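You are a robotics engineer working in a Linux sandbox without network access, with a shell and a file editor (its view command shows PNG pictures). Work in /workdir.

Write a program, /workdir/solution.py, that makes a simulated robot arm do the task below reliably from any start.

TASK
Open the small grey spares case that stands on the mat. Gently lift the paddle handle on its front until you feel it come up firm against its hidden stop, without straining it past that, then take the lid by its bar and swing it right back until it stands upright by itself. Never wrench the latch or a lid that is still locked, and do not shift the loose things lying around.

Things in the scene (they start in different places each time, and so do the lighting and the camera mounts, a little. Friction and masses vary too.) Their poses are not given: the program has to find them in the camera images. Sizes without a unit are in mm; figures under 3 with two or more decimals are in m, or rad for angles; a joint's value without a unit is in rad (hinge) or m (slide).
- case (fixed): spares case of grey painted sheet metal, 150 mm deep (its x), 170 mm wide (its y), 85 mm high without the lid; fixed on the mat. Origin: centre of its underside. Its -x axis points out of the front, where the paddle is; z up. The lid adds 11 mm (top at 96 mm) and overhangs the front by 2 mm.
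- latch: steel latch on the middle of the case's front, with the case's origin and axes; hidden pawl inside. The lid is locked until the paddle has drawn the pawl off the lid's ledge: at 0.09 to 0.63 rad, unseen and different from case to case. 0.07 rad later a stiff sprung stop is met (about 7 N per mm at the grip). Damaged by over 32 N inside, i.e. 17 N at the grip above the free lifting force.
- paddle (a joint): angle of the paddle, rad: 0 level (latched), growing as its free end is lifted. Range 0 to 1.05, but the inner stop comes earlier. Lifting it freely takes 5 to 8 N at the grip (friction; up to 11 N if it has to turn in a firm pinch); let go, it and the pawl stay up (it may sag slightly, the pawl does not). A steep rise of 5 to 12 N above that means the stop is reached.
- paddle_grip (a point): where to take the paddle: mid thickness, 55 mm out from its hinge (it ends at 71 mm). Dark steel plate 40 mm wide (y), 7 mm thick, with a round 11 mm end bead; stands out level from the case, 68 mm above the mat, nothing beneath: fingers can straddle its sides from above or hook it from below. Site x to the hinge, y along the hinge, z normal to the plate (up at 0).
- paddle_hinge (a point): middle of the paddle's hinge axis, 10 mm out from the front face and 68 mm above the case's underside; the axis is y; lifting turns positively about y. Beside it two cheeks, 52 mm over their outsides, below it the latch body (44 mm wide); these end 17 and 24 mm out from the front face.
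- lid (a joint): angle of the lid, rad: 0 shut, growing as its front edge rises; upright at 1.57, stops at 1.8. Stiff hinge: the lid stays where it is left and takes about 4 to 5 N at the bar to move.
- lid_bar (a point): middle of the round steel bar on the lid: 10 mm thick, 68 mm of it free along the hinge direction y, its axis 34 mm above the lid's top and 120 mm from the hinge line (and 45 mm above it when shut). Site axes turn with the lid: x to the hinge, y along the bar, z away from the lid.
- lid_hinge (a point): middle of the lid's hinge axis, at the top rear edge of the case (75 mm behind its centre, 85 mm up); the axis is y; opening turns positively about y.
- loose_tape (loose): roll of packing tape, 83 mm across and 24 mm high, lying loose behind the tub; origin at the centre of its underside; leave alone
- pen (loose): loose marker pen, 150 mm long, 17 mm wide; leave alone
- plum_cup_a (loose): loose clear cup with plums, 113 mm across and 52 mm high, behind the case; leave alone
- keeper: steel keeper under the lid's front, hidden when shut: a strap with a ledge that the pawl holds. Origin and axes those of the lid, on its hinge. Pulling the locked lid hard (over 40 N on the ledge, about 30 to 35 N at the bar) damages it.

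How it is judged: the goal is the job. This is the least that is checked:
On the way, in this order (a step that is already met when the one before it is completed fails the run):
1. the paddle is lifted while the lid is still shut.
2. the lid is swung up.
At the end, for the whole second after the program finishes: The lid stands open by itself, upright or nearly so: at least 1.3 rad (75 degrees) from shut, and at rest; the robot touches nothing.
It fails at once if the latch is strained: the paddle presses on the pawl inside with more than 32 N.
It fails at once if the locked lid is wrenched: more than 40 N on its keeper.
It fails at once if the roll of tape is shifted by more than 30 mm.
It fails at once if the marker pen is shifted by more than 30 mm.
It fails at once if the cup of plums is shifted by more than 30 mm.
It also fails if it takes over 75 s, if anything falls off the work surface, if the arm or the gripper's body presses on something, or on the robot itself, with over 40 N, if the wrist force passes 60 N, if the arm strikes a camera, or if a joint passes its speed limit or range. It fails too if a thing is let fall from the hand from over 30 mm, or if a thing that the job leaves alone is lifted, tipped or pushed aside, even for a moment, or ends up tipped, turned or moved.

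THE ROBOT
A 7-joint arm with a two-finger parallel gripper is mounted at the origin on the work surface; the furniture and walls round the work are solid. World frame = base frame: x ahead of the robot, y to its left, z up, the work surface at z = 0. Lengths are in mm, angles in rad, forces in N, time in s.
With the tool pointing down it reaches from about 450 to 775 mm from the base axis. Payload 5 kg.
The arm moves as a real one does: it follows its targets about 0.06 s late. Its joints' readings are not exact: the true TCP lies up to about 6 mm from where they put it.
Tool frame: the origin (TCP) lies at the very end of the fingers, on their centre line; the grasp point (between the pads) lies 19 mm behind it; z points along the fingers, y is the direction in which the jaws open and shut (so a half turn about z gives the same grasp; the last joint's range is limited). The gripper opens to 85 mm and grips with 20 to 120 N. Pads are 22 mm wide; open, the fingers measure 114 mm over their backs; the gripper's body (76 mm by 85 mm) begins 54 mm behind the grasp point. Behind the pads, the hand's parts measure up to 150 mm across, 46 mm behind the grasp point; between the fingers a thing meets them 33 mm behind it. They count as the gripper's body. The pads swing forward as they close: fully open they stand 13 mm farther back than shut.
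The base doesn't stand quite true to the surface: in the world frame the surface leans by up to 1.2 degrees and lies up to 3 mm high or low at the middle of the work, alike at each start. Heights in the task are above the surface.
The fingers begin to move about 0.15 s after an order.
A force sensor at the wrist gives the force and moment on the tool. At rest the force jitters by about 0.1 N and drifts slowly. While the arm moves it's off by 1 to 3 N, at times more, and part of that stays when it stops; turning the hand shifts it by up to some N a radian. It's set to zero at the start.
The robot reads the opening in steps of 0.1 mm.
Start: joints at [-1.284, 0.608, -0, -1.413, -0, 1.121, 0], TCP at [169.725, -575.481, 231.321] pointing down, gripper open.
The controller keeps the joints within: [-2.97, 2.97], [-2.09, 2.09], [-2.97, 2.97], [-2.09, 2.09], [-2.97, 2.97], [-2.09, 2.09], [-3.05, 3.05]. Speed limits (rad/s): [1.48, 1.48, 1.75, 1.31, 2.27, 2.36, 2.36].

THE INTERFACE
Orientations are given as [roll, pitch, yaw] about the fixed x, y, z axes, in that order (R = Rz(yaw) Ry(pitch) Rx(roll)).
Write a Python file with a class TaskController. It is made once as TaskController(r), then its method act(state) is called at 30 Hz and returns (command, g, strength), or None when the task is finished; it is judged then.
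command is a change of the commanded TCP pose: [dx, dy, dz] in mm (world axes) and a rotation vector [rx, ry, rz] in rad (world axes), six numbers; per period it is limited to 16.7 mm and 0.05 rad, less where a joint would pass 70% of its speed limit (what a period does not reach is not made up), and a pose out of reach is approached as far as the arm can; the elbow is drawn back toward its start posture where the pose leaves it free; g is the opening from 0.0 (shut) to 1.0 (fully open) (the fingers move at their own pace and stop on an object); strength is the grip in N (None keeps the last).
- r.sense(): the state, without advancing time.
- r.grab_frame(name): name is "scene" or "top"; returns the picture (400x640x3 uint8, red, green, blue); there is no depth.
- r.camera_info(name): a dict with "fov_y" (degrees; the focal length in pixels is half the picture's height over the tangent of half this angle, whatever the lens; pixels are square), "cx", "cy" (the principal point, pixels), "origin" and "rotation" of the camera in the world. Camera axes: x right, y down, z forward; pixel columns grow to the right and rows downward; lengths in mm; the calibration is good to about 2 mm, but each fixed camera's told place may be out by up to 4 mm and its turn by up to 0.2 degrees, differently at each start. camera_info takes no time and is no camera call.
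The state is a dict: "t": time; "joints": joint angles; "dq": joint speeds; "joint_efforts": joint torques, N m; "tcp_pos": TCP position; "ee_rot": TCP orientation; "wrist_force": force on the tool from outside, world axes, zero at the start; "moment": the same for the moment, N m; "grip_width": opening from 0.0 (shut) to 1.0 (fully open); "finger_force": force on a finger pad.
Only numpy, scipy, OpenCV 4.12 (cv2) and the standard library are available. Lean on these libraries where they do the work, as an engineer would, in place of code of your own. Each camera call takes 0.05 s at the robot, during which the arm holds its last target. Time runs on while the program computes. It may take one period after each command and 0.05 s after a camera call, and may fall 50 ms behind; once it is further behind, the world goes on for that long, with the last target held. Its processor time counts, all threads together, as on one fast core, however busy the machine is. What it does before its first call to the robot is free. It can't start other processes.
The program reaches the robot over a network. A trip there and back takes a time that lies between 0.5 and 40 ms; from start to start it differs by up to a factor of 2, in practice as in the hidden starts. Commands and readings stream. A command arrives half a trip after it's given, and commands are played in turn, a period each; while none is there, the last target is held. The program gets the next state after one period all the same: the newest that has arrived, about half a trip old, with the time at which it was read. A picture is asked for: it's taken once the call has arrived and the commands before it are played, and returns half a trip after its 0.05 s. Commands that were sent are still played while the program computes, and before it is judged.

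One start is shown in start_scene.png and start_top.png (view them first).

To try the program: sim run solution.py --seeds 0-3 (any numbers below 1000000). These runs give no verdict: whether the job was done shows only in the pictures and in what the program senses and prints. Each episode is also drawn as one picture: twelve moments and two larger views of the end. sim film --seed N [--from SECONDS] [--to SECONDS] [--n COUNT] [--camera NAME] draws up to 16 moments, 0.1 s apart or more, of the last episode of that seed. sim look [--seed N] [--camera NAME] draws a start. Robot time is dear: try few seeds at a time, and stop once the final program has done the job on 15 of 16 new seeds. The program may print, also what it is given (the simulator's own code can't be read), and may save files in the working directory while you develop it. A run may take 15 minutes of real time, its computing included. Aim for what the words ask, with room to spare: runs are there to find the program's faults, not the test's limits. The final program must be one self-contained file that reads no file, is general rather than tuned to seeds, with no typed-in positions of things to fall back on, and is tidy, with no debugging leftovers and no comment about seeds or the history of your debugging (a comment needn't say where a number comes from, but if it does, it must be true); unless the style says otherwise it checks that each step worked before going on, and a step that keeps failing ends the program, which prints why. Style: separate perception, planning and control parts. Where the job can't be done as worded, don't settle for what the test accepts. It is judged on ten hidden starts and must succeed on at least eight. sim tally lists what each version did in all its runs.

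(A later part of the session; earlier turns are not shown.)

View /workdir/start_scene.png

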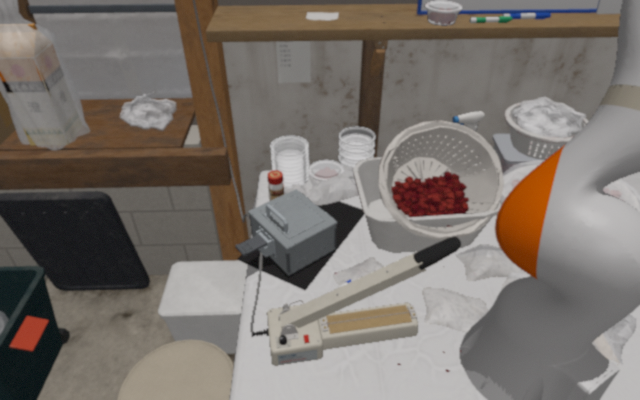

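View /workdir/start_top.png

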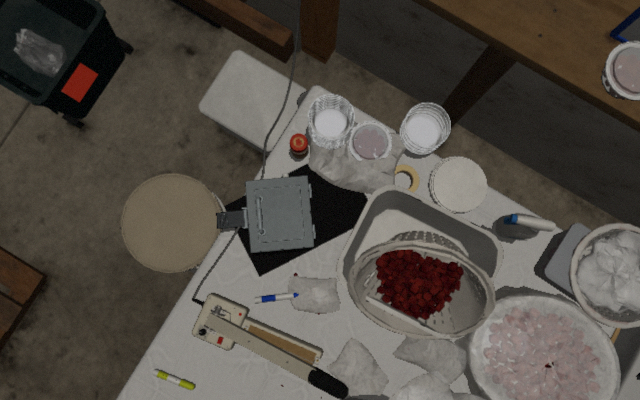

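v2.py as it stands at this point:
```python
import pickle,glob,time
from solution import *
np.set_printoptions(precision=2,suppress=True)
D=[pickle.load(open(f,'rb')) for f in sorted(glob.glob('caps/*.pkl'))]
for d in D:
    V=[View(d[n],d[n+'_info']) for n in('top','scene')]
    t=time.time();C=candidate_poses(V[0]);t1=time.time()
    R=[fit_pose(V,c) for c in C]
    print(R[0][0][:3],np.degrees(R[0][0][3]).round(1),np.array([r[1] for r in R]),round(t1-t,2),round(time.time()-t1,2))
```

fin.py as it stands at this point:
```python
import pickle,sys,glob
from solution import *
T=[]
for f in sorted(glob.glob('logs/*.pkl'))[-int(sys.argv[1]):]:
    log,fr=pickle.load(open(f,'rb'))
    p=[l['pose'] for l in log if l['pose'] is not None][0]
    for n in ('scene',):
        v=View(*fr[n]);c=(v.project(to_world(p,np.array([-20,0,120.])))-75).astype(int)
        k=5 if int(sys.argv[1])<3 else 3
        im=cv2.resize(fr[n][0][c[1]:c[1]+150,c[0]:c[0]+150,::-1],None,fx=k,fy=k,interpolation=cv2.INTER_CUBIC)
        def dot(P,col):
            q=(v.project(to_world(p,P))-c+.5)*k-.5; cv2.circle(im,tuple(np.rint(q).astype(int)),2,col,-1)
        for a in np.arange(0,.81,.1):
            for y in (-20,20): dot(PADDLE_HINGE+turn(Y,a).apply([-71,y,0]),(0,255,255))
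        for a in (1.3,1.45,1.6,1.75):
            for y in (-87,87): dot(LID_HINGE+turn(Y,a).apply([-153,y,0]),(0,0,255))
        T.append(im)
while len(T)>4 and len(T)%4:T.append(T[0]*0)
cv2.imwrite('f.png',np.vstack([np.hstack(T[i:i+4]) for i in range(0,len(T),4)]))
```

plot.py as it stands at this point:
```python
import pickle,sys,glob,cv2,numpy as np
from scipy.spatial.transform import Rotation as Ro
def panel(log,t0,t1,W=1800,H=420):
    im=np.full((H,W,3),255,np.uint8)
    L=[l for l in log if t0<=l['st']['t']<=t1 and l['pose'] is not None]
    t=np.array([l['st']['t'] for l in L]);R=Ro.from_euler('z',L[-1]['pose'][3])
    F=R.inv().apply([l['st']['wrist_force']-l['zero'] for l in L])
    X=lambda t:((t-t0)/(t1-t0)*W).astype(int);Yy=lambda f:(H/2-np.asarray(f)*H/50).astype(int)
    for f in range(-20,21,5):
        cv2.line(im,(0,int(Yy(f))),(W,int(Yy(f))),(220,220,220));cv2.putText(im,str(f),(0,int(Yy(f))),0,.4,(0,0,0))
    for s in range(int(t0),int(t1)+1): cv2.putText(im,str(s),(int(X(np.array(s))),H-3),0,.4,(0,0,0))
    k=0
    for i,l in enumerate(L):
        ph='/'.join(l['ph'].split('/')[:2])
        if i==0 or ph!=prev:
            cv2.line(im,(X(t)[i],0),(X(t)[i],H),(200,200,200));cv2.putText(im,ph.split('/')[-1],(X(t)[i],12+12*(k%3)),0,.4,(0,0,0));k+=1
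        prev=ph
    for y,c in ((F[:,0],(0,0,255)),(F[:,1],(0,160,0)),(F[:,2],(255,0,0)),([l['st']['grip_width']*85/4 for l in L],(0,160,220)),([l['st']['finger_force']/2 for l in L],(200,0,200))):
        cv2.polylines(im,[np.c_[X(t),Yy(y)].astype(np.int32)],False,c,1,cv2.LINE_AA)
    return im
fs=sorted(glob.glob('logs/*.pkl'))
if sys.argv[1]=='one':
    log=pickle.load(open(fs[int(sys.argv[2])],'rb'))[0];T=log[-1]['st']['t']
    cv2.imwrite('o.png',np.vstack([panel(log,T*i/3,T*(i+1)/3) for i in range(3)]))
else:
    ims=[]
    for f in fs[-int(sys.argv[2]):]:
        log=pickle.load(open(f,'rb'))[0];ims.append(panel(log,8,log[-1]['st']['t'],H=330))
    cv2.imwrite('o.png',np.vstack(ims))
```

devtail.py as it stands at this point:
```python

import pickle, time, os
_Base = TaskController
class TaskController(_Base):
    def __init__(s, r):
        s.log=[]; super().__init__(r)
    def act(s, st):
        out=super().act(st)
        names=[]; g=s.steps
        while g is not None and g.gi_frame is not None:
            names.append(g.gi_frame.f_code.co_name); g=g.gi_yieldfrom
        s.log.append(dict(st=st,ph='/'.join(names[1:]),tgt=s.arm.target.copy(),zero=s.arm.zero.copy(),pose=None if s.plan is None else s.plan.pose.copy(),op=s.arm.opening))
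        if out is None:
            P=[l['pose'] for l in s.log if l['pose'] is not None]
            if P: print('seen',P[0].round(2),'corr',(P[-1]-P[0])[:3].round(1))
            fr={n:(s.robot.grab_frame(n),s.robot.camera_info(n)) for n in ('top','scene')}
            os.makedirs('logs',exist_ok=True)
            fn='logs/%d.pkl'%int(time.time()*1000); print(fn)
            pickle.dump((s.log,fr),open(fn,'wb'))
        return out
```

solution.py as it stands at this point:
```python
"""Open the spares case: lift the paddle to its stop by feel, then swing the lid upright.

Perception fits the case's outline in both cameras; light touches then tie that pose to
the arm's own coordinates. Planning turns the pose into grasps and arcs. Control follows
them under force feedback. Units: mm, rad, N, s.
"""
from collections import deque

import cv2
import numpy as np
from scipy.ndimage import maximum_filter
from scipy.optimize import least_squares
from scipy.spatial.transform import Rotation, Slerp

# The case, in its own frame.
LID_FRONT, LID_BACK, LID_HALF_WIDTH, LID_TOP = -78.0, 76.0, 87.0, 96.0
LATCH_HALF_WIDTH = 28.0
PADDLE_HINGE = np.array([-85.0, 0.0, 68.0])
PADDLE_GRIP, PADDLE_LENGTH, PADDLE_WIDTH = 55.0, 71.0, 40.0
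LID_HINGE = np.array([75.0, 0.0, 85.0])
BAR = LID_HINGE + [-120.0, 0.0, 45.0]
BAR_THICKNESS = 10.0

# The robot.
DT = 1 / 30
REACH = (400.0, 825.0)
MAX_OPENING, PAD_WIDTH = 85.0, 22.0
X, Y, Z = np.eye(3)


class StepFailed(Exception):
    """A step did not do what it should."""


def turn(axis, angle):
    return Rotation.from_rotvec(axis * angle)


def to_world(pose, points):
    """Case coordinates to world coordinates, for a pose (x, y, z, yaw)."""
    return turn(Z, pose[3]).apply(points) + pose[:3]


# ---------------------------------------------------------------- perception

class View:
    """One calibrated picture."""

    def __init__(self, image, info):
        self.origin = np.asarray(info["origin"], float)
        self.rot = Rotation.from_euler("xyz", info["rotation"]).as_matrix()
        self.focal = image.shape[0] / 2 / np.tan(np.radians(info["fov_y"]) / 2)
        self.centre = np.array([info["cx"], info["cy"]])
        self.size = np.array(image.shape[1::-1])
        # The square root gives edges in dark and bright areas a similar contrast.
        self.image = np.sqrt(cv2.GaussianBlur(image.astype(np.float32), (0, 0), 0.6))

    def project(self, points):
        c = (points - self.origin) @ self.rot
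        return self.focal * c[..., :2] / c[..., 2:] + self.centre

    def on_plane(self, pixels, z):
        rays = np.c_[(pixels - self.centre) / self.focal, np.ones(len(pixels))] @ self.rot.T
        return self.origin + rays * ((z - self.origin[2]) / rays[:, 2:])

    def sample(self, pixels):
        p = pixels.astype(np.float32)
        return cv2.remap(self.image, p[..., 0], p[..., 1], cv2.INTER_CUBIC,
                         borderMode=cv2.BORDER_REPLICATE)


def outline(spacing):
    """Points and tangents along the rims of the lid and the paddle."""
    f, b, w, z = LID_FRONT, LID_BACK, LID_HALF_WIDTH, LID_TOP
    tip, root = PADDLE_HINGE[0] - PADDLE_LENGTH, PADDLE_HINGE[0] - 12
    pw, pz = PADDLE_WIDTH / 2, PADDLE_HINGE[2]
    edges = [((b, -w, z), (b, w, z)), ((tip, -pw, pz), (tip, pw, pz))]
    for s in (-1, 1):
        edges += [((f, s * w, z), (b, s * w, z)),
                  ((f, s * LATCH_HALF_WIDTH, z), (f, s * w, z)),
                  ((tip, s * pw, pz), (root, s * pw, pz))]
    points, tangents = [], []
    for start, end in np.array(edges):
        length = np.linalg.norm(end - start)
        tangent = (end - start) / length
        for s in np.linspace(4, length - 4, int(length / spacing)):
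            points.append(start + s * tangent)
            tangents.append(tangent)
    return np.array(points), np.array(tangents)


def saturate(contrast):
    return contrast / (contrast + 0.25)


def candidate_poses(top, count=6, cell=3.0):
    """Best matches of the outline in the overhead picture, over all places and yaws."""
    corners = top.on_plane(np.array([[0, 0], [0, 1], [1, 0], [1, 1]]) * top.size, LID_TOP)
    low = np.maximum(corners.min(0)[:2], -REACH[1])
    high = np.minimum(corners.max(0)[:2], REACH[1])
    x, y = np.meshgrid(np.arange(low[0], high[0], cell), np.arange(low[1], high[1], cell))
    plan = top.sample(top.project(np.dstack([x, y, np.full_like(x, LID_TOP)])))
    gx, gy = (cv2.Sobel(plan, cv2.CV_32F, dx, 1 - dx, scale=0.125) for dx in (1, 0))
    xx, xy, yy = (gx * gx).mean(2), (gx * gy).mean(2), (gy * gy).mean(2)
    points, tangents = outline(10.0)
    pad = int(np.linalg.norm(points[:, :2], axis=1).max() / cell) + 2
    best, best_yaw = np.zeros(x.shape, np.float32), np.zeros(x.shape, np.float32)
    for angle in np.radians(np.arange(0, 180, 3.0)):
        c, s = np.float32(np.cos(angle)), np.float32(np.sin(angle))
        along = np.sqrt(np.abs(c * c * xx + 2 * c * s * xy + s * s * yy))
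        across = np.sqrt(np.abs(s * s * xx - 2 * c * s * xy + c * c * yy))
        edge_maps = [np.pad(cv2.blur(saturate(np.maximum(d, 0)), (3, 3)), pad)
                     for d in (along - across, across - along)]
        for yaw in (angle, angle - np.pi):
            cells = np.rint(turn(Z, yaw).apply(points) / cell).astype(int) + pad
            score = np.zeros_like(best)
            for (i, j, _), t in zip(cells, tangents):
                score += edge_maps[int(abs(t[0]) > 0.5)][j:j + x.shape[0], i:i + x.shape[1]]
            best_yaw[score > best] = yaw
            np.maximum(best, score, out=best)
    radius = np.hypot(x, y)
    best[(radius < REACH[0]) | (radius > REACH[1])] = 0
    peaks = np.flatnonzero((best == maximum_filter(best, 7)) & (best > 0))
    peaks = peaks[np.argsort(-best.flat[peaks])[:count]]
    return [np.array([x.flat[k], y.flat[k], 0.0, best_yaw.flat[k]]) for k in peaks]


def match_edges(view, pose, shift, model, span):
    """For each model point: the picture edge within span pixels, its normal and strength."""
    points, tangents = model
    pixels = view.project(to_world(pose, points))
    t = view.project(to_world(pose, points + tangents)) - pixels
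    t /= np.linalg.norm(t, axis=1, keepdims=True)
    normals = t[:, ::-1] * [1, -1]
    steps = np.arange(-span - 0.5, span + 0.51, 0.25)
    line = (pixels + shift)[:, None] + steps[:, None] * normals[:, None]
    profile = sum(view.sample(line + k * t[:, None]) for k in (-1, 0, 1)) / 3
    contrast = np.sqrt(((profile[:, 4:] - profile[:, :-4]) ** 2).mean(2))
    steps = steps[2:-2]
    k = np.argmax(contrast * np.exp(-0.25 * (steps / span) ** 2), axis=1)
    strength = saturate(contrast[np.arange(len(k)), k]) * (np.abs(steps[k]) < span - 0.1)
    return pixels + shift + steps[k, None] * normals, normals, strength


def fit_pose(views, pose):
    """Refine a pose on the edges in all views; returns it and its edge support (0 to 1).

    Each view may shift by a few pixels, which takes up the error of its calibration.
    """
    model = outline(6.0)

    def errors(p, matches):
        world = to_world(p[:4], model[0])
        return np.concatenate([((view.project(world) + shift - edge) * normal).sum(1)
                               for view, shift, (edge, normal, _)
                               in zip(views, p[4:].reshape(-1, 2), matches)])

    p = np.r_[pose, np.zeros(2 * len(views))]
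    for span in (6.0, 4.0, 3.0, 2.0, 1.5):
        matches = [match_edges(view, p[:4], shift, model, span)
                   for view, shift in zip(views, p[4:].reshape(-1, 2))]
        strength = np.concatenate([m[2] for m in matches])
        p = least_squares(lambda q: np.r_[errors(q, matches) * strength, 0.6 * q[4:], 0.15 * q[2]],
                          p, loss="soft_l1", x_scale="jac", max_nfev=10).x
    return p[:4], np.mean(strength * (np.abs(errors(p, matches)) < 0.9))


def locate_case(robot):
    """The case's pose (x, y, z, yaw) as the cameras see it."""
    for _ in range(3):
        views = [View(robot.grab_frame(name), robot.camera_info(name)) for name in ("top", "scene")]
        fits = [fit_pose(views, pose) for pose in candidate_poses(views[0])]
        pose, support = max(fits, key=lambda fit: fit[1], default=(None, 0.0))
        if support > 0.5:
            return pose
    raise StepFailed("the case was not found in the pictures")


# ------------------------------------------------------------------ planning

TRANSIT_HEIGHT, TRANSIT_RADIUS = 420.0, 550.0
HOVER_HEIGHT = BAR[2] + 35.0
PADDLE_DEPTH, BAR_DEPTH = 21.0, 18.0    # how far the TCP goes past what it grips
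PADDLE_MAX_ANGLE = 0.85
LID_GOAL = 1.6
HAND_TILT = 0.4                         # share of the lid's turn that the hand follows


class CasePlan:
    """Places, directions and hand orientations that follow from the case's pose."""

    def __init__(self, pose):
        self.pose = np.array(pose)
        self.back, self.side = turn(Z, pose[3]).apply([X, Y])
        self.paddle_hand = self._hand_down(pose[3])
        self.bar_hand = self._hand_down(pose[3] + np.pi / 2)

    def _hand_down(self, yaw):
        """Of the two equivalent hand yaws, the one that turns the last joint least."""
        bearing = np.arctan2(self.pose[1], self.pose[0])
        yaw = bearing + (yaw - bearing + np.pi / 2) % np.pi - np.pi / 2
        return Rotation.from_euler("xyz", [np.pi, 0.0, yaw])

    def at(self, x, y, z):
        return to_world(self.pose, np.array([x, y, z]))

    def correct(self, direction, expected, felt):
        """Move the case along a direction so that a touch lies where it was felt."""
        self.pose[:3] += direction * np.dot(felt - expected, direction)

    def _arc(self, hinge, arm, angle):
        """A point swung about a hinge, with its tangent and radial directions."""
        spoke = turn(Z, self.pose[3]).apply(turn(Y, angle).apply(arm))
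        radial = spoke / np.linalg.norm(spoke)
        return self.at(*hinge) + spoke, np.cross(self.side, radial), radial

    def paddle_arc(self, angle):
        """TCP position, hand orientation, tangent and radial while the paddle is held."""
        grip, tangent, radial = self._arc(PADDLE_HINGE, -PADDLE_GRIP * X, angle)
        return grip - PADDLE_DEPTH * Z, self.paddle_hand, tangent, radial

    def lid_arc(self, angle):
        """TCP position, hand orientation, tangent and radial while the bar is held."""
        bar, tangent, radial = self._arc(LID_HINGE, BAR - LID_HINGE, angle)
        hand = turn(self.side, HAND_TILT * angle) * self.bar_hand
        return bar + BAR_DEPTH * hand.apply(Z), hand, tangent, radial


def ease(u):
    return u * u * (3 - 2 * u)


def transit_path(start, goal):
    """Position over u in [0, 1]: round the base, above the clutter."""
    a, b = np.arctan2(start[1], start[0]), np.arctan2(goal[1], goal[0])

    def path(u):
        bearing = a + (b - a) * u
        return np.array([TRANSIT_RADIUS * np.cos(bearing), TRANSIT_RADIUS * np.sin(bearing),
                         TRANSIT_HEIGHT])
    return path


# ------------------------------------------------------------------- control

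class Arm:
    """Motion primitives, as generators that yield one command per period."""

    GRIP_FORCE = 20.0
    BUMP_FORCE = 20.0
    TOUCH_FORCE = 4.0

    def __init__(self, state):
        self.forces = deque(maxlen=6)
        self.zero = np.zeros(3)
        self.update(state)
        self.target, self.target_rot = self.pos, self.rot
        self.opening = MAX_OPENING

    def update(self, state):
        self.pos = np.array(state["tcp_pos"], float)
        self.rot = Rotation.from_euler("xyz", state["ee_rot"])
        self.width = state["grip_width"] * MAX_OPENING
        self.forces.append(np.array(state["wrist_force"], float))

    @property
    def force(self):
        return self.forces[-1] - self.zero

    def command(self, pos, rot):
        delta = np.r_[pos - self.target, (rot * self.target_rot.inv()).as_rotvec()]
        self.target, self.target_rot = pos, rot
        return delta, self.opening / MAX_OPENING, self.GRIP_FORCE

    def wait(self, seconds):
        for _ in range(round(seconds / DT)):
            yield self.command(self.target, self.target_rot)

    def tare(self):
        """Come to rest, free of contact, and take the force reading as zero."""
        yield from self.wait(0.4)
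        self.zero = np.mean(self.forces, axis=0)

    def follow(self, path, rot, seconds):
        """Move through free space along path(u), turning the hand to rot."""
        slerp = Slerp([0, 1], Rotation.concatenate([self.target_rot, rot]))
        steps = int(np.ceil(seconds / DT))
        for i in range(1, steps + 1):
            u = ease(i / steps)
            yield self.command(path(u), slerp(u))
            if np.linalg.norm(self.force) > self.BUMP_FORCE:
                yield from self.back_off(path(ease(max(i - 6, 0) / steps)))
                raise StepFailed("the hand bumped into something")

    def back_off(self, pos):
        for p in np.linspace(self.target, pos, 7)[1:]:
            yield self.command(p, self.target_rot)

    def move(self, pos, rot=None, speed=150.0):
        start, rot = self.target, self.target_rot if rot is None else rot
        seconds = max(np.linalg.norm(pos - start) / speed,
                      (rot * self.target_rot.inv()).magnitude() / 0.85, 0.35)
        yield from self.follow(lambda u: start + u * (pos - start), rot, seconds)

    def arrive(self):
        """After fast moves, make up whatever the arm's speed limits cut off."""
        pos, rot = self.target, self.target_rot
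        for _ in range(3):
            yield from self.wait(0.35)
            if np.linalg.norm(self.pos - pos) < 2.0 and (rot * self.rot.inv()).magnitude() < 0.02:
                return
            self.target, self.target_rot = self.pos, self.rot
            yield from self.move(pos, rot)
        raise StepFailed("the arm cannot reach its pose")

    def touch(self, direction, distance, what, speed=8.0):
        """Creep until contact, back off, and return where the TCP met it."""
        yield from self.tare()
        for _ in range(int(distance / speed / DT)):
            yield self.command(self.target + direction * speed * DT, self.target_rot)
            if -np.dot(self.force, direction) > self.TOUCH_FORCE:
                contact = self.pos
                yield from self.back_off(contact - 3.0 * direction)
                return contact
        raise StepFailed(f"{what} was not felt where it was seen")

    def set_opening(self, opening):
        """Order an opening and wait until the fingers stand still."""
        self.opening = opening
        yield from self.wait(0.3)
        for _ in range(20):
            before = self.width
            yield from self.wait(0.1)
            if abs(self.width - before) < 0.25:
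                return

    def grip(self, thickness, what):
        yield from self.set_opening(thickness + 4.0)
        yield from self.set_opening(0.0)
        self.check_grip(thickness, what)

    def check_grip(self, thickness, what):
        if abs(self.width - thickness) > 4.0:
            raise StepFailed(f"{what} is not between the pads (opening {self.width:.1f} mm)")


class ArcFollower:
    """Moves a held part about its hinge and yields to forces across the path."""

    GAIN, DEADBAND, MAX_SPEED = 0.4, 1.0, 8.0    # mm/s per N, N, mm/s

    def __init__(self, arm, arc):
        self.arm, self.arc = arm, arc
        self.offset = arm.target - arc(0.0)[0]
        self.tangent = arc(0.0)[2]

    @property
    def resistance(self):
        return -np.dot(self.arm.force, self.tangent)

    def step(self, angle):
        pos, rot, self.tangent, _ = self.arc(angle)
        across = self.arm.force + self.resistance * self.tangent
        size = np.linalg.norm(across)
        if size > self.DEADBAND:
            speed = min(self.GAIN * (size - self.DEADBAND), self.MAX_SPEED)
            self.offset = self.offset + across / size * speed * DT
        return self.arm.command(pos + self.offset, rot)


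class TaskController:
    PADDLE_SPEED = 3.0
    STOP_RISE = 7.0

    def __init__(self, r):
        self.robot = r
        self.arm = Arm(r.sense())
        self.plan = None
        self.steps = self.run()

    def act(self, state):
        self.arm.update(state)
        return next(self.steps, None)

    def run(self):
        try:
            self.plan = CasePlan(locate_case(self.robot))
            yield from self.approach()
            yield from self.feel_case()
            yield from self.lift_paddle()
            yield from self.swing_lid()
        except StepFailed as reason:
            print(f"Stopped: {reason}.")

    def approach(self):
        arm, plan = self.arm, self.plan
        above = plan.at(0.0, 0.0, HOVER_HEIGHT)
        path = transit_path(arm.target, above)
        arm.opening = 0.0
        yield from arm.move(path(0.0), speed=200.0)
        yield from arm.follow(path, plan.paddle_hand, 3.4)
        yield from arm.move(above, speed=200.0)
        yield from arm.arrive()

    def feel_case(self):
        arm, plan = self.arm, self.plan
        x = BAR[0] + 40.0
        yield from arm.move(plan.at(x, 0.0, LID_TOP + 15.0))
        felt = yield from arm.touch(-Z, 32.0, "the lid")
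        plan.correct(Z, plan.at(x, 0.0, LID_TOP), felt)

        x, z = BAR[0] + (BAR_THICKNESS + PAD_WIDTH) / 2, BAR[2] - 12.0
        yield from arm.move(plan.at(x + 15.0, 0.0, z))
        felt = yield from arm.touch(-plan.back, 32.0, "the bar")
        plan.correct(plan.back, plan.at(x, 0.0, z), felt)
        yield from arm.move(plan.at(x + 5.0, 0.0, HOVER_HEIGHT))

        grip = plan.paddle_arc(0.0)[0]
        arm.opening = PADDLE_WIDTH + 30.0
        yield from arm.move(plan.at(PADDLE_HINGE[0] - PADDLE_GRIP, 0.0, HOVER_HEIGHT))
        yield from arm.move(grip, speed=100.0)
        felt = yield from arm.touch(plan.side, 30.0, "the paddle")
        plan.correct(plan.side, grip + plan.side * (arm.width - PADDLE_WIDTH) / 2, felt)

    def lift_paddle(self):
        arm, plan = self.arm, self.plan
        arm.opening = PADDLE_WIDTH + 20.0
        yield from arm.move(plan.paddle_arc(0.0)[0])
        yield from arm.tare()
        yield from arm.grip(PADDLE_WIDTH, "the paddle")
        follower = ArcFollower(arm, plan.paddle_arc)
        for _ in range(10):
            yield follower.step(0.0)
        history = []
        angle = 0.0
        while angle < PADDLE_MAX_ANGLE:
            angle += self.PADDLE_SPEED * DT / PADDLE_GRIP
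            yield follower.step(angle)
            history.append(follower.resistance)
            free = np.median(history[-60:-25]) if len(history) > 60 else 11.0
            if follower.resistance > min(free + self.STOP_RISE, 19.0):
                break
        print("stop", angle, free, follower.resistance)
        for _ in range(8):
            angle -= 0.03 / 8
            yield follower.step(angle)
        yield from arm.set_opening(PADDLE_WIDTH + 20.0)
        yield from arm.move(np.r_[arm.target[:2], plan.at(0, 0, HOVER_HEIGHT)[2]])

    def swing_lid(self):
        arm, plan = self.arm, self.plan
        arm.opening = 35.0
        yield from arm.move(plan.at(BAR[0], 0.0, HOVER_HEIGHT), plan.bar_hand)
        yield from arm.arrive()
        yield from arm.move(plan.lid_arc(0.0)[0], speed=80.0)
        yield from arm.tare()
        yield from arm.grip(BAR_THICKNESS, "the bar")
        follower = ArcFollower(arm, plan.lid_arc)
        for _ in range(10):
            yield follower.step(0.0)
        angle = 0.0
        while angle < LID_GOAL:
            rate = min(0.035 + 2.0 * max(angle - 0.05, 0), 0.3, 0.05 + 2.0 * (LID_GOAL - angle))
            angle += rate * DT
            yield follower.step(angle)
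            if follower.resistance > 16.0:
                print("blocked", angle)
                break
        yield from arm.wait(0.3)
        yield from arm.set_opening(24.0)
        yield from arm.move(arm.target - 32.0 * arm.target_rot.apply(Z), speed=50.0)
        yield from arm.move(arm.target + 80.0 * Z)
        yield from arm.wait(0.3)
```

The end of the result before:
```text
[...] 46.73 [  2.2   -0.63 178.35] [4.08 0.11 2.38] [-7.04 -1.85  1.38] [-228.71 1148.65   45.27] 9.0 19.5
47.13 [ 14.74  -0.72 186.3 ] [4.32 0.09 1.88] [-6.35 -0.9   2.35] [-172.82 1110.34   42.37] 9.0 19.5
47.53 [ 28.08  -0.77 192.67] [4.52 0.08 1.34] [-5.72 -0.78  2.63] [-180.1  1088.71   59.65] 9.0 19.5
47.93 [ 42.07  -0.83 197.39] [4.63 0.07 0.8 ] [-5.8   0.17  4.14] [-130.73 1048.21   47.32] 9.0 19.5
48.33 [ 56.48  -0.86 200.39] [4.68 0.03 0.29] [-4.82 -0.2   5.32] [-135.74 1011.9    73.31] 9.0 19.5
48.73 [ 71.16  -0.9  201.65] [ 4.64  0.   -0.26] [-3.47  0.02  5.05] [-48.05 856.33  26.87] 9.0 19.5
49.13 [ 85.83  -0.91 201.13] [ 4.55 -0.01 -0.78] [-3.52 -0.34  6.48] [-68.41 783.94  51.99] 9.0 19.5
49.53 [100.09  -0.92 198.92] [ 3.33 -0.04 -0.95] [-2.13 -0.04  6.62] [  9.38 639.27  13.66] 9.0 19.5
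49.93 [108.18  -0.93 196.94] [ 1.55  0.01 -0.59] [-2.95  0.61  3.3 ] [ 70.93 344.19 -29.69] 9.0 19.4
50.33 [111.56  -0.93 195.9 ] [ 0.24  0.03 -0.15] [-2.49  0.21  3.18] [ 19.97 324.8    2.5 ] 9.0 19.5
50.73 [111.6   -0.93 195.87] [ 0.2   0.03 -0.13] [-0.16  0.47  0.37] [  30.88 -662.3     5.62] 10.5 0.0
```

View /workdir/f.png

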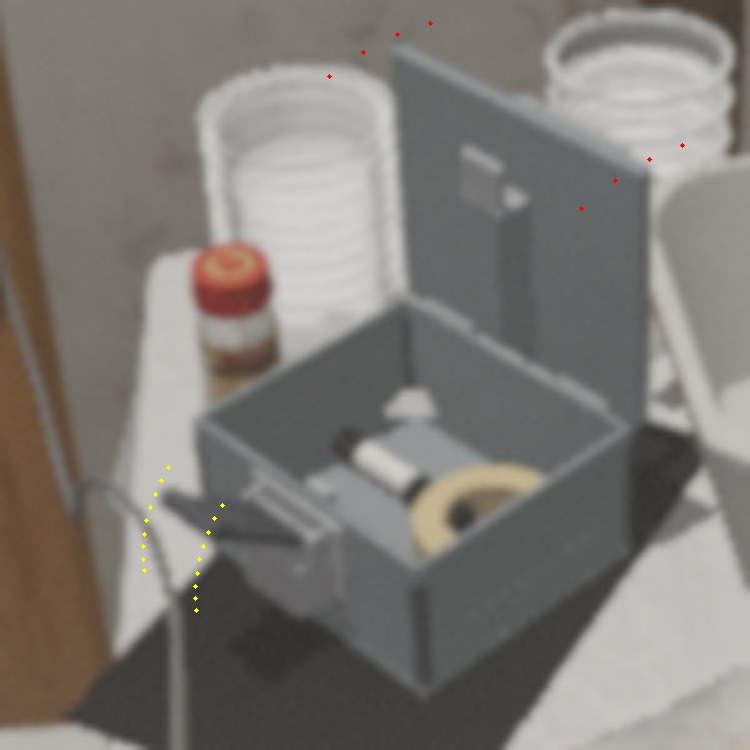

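```bash
cd /workdir; cat > ed.py <<'E'
s=open('solution.py').read()
def rep(a,b):
    global s
    assert s.count(a)==1,a
    s=s.replace(a,b)
rep("MAX_OPENING, PAD_WIDTH = 85.0, 22.0\n","MAX_OPENING, PAD_WIDTH = 85.0, 22.0\nSENSOR_OFFSET = 220.0    # the wrist moment is given about a point this far behind the TCP\n")
rep('''    return p[:4], np.mean(strength * (np.abs(errors(p, matches)) < 0.9))
''','''    support = np.mean(strength * (np.abs(errors(p, matches)) < 0.9))
    return triangulate(views, p[:4], p[4:].reshape(-1, 2)), support


def triangulate(views, pose, shifts):
    """Place the case where the lines of sight to its lid meet, near the work surface."""
    pixels = [view.project(pose[:3] + LID_TOP * Z) + shift for view, shift in zip(views, shifts)]

    def errors(origin):
        seen = [view.project(origin + LID_TOP * Z) - pixel for view, pixel in zip(views, pixels)]
        return np.r_[np.ravel(seen), 0.15 * origin[2]]
    return np.r_[least_squares(errors, pose[:3]).x, pose[3]]
''')
rep("support > 0.5:","support > 0.57:")
s=s[:s.index("# ------------------------------------------------------------------ planning")]
s+='''# ------------------------------------------------------------------ planning

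TRANSIT_HEIGHT, TRANSIT_RADIUS = 420.0, 550.0
HOVER_HEIGHT = BAR[2] + 35.0
PADDLE_DEPTH, BAR_DEPTH = 21.0, 18.0    # how far the TCP goes past what it grips
PADDLE_LEAN = 0.3                       # the hand starts leaning out, to end clear of the bar
PADDLE_MAX_ANGLE = 0.85
LID_GOAL = 1.6
HAND_TILT = 0.4                         # share of the lid's turn that the hand follows

ArcPoint = namedtuple("ArcPoint", "tcp hand tangent")


class CasePlan:
    """Places, directions and hand orientations that follow from the case's pose."""

    def __init__(self, pose):
        self.pose = np.array(pose)
        self.back, self.side = turn(Z, pose[3]).apply([X, Y])
        self.paddle_hand = self._hand_down(pose[3])
        self.bar_hand = self._hand_down(pose[3] + np.pi / 2)

    def _hand_down(self, yaw):
        """Of the two equivalent hand yaws, the one that turns the last joint least."""
        bearing = np.arctan2(self.pose[1], self.pose[0])
        yaw = bearing + (yaw - bearing + np.pi / 2) % np.pi - np.pi / 2
        return Rotation.from_euler("xyz", [np.pi, 0.0, yaw])

    def at(self, x, y, z):
        return to_world(self.pose, np.array([x, y, z]))

    def above(self, point):
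        """The place over a point from which the fingers clear the shut case."""
        return np.r_[point[:2], self.pose[2] + HOVER_HEIGHT]

    def correct(self, direction, expected, felt):
        """Move the case along a direction so that a touch lies where it was felt."""
        self.pose[:3] += direction * np.dot(felt - expected, direction)

    def _arc(self, hinge, lever, angle, hand, depth):
        spoke = turn(Z, self.pose[3]).apply(turn(Y, angle).apply(lever))
        return ArcPoint(self.at(*hinge) + spoke + depth * hand.apply(Z), hand,
                        np.cross(self.side, spoke) / np.linalg.norm(spoke))

    def paddle_arc(self, angle):
        """The hand turns with the paddle, which would creep if it turned in the pinch."""
        hand = turn(self.side, angle - PADDLE_LEAN) * self.paddle_hand
        return self._arc(PADDLE_HINGE, -PADDLE_GRIP * X, angle, hand, PADDLE_DEPTH)

    def lid_arc(self, angle):
        """The hand tilts just enough to clear the lid; the round bar turns in the pads."""
        hand = turn(self.side, HAND_TILT * angle) * self.bar_hand
        return self._arc(LID_HINGE, BAR - LID_HINGE, angle, hand, BAR_DEPTH)


def transit_path(start, goal):
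    """Position over u in [0, 1]: round the base, above the clutter."""
    a, b = np.arctan2(start[1], start[0]), np.arctan2(goal[1], goal[0])
    return lambda u: turn(Z, a + (b - a) * u).apply([TRANSIT_RADIUS, 0.0, TRANSIT_HEIGHT])


def lid_rate(angle):
    """Rad/s: a creep while the lid may still be locked, then a swing that ends softly."""
    return min(0.02 + 2.5 * max(angle - 0.04, 0.0), 0.3, 0.05 + 2.0 * (LID_GOAL - angle))


def ease(u):
    return u * u * (3 - 2 * u)


# ------------------------------------------------------------------- control

class Arm:
    """Motion primitives, as generators that yield one command per period."""

    LIGHT_GRIP = 20.0
    BUMP_FORCE = 20.0
    TOUCH_FORCE = 2.5

    def __init__(self, state):
        self.wrenches = deque(maxlen=6)
        self.zero = np.zeros(6)
        self.update(state)
        self.target, self.target_rot = self.pos, self.rot
        self.opening, self.strength = MAX_OPENING, self.LIGHT_GRIP

    def update(self, state):
        self.pos = np.array(state["tcp_pos"], float)
        self.rot = Rotation.from_euler("xyz", state["ee_rot"])
        self.width = state["grip_width"] * MAX_OPENING
        self.wrenches.append(np.r_[state["wrist_force"], 1000.0 * np.asarray(state["moment"])])

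    @property
    def force(self):
        return (self.wrenches[-1] - self.zero)[:3]

    def moment_about(self, point):
        """Moment on the tool from outside, N mm."""
        sensor = self.pos - SENSOR_OFFSET * self.rot.apply(Z)
        return (self.wrenches[-1] - self.zero)[3:] + np.cross(sensor - point, self.force)

    def command(self, pos, rot):
        delta = np.r_[pos - self.target, (rot * self.target_rot.inv()).as_rotvec()]
        self.target, self.target_rot = pos, rot
        return delta, self.opening / MAX_OPENING, self.strength

    def wait(self, seconds):
        for _ in range(round(seconds / DT)):
            yield self.command(self.target, self.target_rot)

    def tare(self):
        """Come to rest, free of contact, and take the wrist reading as zero."""
        yield from self.wait(0.45)
        self.zero = np.mean(self.wrenches, axis=0)

    def follow(self, path, rot, seconds):
        """Move through free space along path(u), turning the hand to rot."""
        slerp = Slerp([0, 1], Rotation.concatenate([self.target_rot, rot]))
        steps = int(np.ceil(seconds / DT))
        for i in range(1, steps + 1):
            u = ease(i / steps)
            yield self.command(path(u), slerp(u))
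            if np.linalg.norm(self.force) > self.BUMP_FORCE:
                yield from self.back_off(path(ease(max(i - 8, 0) / steps)))
                raise StepFailed("the hand bumped into something")

    def back_off(self, pos):
        for p in np.linspace(self.target, pos, 7)[1:]:
            yield self.command(p, self.target_rot)

    def move(self, pos, rot=None, speed=150.0):
        start, rot = self.target, self.target_rot if rot is None else rot
        seconds = max(np.linalg.norm(pos - start) / speed,
                      (rot * self.target_rot.inv()).magnitude() / 0.85, 0.35)
        yield from self.follow(lambda u: start + u * (pos - start), rot, seconds)

    def arrive(self):
        """After fast moves, make up whatever the arm's speed limits cut off."""
        pos, rot = self.target, self.target_rot
        for _ in range(3):
            yield from self.wait(0.35)
            if np.linalg.norm(self.pos - pos) < 1.0 and (rot * self.rot.inv()).magnitude() < 0.02:
                return
            self.target, self.target_rot = self.pos, self.rot
            yield from self.move(pos, rot)
        raise StepFailed("the arm cannot reach its pose")

    def touch(self, direction, distance, speed, what):
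        """Creep until contact, back off, and return where the TCP met it."""
        yield from self.tare()
        for _ in range(int(distance / speed / DT)):
            yield self.command(self.target + direction * speed * DT, self.target_rot)
            if -np.dot(self.force, direction) > self.TOUCH_FORCE:
                contact = self.pos
                yield from self.back_off(contact - 4.0 * direction)
                return contact
        raise StepFailed(f"{what} was not felt where it was seen")

    def set_opening(self, opening):
        """Order an opening and wait until the fingers stand still."""
        self.opening = opening
        yield from self.wait(0.3)
        for _ in range(20):
            before = self.width
            yield from self.wait(0.1)
            if abs(self.width - before) < 0.25:
                return

    def grip(self, thickness, strength, what):
        self.opening, self.strength = thickness + 5.0, strength
        yield from self.tare()
        yield from self.set_opening(0.0)
        self.check_grip(thickness, what)

    def check_grip(self, thickness, what):
        if abs(self.width - thickness) > 4.0:
            raise StepFailed(f"{what} is not between the pads (opening {self.width:.1f} mm)")

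    def release(self, opening):
        yield from self.set_opening(opening)
        self.strength = self.LIGHT_GRIP
        if self.width < opening - 3.0:
            raise StepFailed("the fingers did not open")


class ArcFollower:
    """Moves a held part about its hinge and yields to forces across the path."""

    GAIN, DEADBAND, MAX_SPEED = 0.4, 1.0, 8.0    # mm/s per N, N, mm/s

    def __init__(self, arm, arc, angle):
        self.arm, self.arc, self.angle = arm, arc, angle
        self.point = arc(angle)
        self.offset = arm.target - self.point.tcp

    @property
    def resistance(self):
        return -np.dot(self.arm.force, self.point.tangent)

    def step(self, rate):
        self.angle += rate * DT
        self.point = self.arc(self.angle)
        across = self.arm.force + self.resistance * self.point.tangent
        size = np.linalg.norm(across)
        if size > self.DEADBAND:
            speed = min(self.GAIN * (size - self.DEADBAND), self.MAX_SPEED)
            self.offset = self.offset + across / size * speed * DT
        return self.arm.command(self.point.tcp + self.offset, self.point.hand)

    def run(self, rate, seconds):
        for _ in range(round(seconds / DT)):
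            yield self.step(rate)


class TaskController:
    """Runs the steps of the job in turn and checks each."""

    ATTEMPTS = 2
    PADDLE_STRENGTH = 45.0
    PADDLE_RATE = 3.0 / PADDLE_GRIP
    MOST_FREE_FORCE, STOP_RISE = 9.0, 6.5    # N at the paddle's grip
    LOCKED_FORCE, BLOCKED_FORCE = 11.0, 16.0    # N at the bar
    LOCKED_ANGLE, UPRIGHT_ANGLE = 0.06, 1.42

    def __init__(self, r):
        self.robot = r
        self.arm = Arm(r.sense())
        self.plan = None
        self.paddle_angle = 0.0
        self.free_force = self.MOST_FREE_FORCE
        self.steps = self.run()

    def act(self, state):
        self.arm.update(state)
        return next(self.steps, None)

    def run(self):
        try:
            self.plan = CasePlan(locate_case(self.robot))
            yield from self.approach()
            yield from self.feel_lid()
            for _ in range(self.ATTEMPTS):
                yield from self.take_paddle()
                yield from self.lift_paddle()
                yield from self.take_bar()
                if (yield from self.swing_lid()):
                    return
            raise StepFailed("the lid stays locked")
        except StepFailed as reason:
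            print(f"Stopped: {reason}.")

    def approach(self):
        arm, plan = self.arm, self.plan
        goal = plan.above(plan.pose)
        path = transit_path(arm.target, goal)
        arm.opening = 0.0
        yield from arm.move(path(0.0), speed=200.0)
        yield from arm.follow(path, plan.paddle_hand, 3.4)
        yield from arm.move(goal, speed=200.0)
        yield from arm.arrive()

    def feel_lid(self):
        """With shut fingers, touch the lid's top and the back of its bar."""
        arm, plan = self.arm, self.plan
        yield from arm.move(plan.at(0.0, 0.0, LID_TOP + 15.0), speed=100.0)
        felt = yield from arm.touch(-Z, 35.0, 5.0, "the lid")
        plan.correct(Z, plan.at(0.0, 0.0, LID_TOP), felt)

        x, z = BAR[0] + (BAR_THICKNESS + PAD_WIDTH) / 2, BAR[2] - 12.0
        yield from arm.move(plan.at(x + 17.0, 0.0, z))
        felt = yield from arm.touch(-plan.back, 37.0, 9.0, "the bar")
        plan.correct(plan.back, plan.at(x, 0.0, z), felt)
        yield from arm.move(plan.above(arm.target))

    def take_paddle(self):
        """Straddle the paddle, find its side with one finger, centre on it and pinch."""
        arm, plan = self.arm, self.plan
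        grasp = plan.paddle_arc(self.paddle_angle)
        arm.opening = MAX_OPENING
        yield from arm.move(plan.above(grasp.tcp), grasp.hand, speed=120.0)
        yield from arm.move(grasp.tcp, speed=90.0)
        felt = yield from arm.touch(plan.side, 45.0, 12.0, "the paddle")
        plan.correct(plan.side, grasp.tcp + plan.side * (arm.width - PADDLE_WIDTH) / 2, felt)
        yield from arm.move(plan.paddle_arc(self.paddle_angle).tcp, speed=50.0)
        yield from arm.set_opening(PADDLE_WIDTH + 8.0)
        yield from arm.grip(PADDLE_WIDTH, self.PADDLE_STRENGTH, "the paddle")

    def lift_paddle(self):
        """Lift until the torque about the hinge rises steeply, then unload and let go."""
        arm, plan = self.arm, self.plan
        hinge = plan.at(*PADDLE_HINGE)
        follower = ArcFollower(arm, plan.paddle_arc, self.paddle_angle)
        yield from follower.run(0.0, 0.3)
        efforts = []
        while True:
            yield follower.step(self.PADDLE_RATE)
            arm.check_grip(PADDLE_WIDTH, "the paddle")
            efforts.append(-np.dot(arm.moment_about(hinge), plan.side) / PADDLE_GRIP)
            if len(efforts) > 60:
                # The free lifting force is that of 6 to 2.5 mm ago, before any rise began.
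                self.free_force = min(np.median(efforts[-60:-25]), self.MOST_FREE_FORCE)
            at_stop = np.mean(efforts[-2:]) > self.free_force + self.STOP_RISE
            if at_stop or follower.angle > PADDLE_MAX_ANGLE:
                break
        yield from follower.run(-self.PADDLE_RATE, 0.5)
        self.paddle_angle = follower.angle
        yield from arm.release(PADDLE_WIDTH + 20.0)
        yield from arm.move(plan.above(arm.target))
        if not at_stop:
            raise StepFailed("the paddle's stop was not felt")

    def take_bar(self):
        arm, plan = self.arm, self.plan
        grasp = plan.lid_arc(0.0)
        yield from arm.move(plan.above(grasp.tcp), grasp.hand)
        arm.opening = BAR_THICKNESS + 25.0
        yield from arm.arrive()
        yield from arm.move(grasp.tcp, speed=80.0)
        yield from arm.grip(BAR_THICKNESS, arm.LIGHT_GRIP, "the bar")

    def swing_lid(self):
        """Swing the lid upright and let go. Returns False if it proved to be locked."""
        arm = self.arm
        follower = ArcFollower(arm, self.plan.lid_arc, 0.0)
        yield from follower.run(0.0, 0.3)
        while follower.angle < LID_GOAL:
            rate = lid_rate(follower.angle)
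            yield follower.step(rate)
            arm.check_grip(BAR_THICKNESS, "the bar")
            may_be_locked = follower.angle < self.LOCKED_ANGLE
            if follower.resistance > (self.LOCKED_FORCE if may_be_locked else self.BLOCKED_FORCE):
                yield from follower.run(-rate, 0.25)
                break
        yield from follower.run(0.0, 0.3)
        yield from arm.release(BAR_THICKNESS + 14.0)
        yield from arm.move(arm.target - 32.0 * arm.target_rot.apply(Z), speed=50.0)
        if follower.angle < self.LOCKED_ANGLE:
            yield from arm.move(self.plan.above(arm.target))
            return False
        yield from arm.move(arm.target + 80.0 * Z)
        yield from arm.wait(0.3)
        if follower.angle < self.UPRIGHT_ANGLE:
            raise StepFailed(f"the lid is blocked at {follower.angle:.2f} rad")
        return True
'''
rep("import deque","import deque, namedtuple")
open('solution.py','w').write(s)
E
python3 ed.py
sed -i "s/zero=s.arm.zero.copy(),/zero=s.arm.zero[:3].copy(),eff=0 if s.plan is None else -np.dot(s.arm.moment_about(s.plan.at(*PADDLE_HINGE)),s.plan.side)\/55,/" devtail.py
python3 - <<'E'
s=open('devtail.py').read()
s=s.replace("            fr={","""            E=[l['eff'] for l in s.log if l['ph'] in('lift_paddle','lift_paddle/run')]
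            if E: print('paddle %.2f free %.1f peak %.1f rise %.1f'%(s.paddle_angle,s.free_force,max(E),max(E)-s.free_force))
            pk={}
            for l in s.log:
                k=l['ph'].split('/')[0]; pk[k]=max(pk.get(k,0),round(float(np.linalg.norm(l['st']['wrist_force']-l['zero'])),1))
            print(pk)
            fr={""")
open('devtail.py','w').write(s)
s=open('plot.py').read()
s=s.replace("([l['st']['finger_force']/2 for l in L],(200,0,200))","([l['eff']*('lift_paddle' in l['ph']) for l in L],(0,0,0))")
open('plot.py','w').write(s)
E
python3 v2.py; cat solution.py devtail.py > dev.py; sim run dev.py --seeds 0-2; python3 plot.py many 3; python3 fin.py 3
```

View /workdir/o.png

View /workdir/f.png

```text
[538.64 215.44   2.39] -66.3 [0.7  0.42 0.37 0.4  0.39 0.38] 0.26 0.12
[576.57 165.69  -3.45] -79.9 [0.73 0.35 0.42 0.35 0.37 0.44] 0.23 0.12
[597.26 123.    -5.05] -72.8 [0.71 0.46 0.41 0.41 0.43 0.41] 0.27 0.11
[522.83 246.13   1.8 ] -63.7 [0.73 0.39 0.46 0.46 0.39 0.45] 0.26 0.12
[572.59 200.15   2.33] -79.5 [0.73 0.42 0.4  0.51 0.38 0.42] 0.27 0.12
[548.05 219.42   2.13] -63.0 [0.73 0.38 0.47 0.38 0.36 0.3 ] 0.26 0.12
[570.88 218.86   2.18] -63.2 [0.71 0.37 0.41 0.36 0.41 0.37] 0.26 0.12
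[556.82 174.74  -3.24] -75.6 [0.71 0.32 0.41 0.46 0.46 0.4 ] 0.27 0.12
[545.17 206.87   4.38] -86.0 [0.72 0.35 0.43 0.45 0.36 0.39] 0.26 0.13
[552.33 219.24  -3.32] -88.8 [0.74 0.4  0.39 0.33 0.41 0.37] 0.25 0.11
[590.09 145.09   1.78] -85.2 [0.73 0.38 0.37 0.42 0.38 0.36] 0.27 0.11
[536.54 247.36   0.41] -87.9 [0.73 0.46 0.36 0.46 0.44 0.41] 0.24 0.11
[509.78 243.48   2.32] -62.3 [0.78 0.4  0.44 0.44 0.42 0.46] 0.26 0.11
[587.8  154.75   0.6 ] -80.7 [0.73 0.41 0.37 0.35 0.45 0.39] 0.25 0.11
seed 0: ran (68.48 s, 0.51 s of it while the program computed)
  peaks (forces smoothed over 0.04 s; joint_speed as a share of its limit): {'wrist_N': 12.16, 'joint_speed': 0.58}
  printed:
    seen [576.49 165.63  -3.45  -1.39] corr [1.4 1.4 9.1]
    paddle 0.71 free 9.0 peak 16.9 rise 7.9
    {'approach': 4.1, 'feel_lid': 8.8, 'take_paddle': 13.4, 'lift_paddle': 5.6, 'take_bar': 13.8, 'swing_lid': 12.5, '': 0.2}
    logs/1799226072001.pkl
seed 1: ran (67.73 s, 0.53 s of it while the program computed)
  peaks (forces smoothed over 0.04 s; joint_speed as a share of its limit): {'wrist_N': 12.23, 'joint_speed': 0.49}
  printed:
    seen [538.68 215.43   2.43  -1.16] corr [ 6.2 -3.2  2.1]
    paddle 0.63 free 9.0 peak 16.5 rise 7.5
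    {'approach': 3.2, 'feel_lid': 11.7, 'take_paddle': 13.7, 'lift_paddle': 7.7, 'take_bar': 20.1, 'swing_lid': 12.4, '': 0.5}
    logs/1799226072753.pkl
seed 2: ran (41.33 s, 0.47 s of it while the program computed)
  peaks (forces smoothed over 0.04 s; joint_speed as a share of its limit): {'wrist_N': 8.12, 'joint_speed': 0.56}
  printed:
    seen [597.22 122.98  -5.12  -1.27] corr [-1.  -1.8 11.6]
    paddle 0.22 free 9.0 peak 16.9 rise 7.9
    {'approach': 2.7, 'feel_lid': 8.7, 'take_paddle': 11.3, 'lift_paddle': 7.9, 'take_bar': 15.1, 'swing_lid': 9.6, '': 0.2}
    logs/1799226058904.pkl
seed 0 drawn, picture: /workdir/pics/film_18_0.png
seed 1 drawn, picture: /workdir/pics/film_18_1.png
seed 2 drawn, picture: /workdir/pics/film_18_2.png
3 run
```

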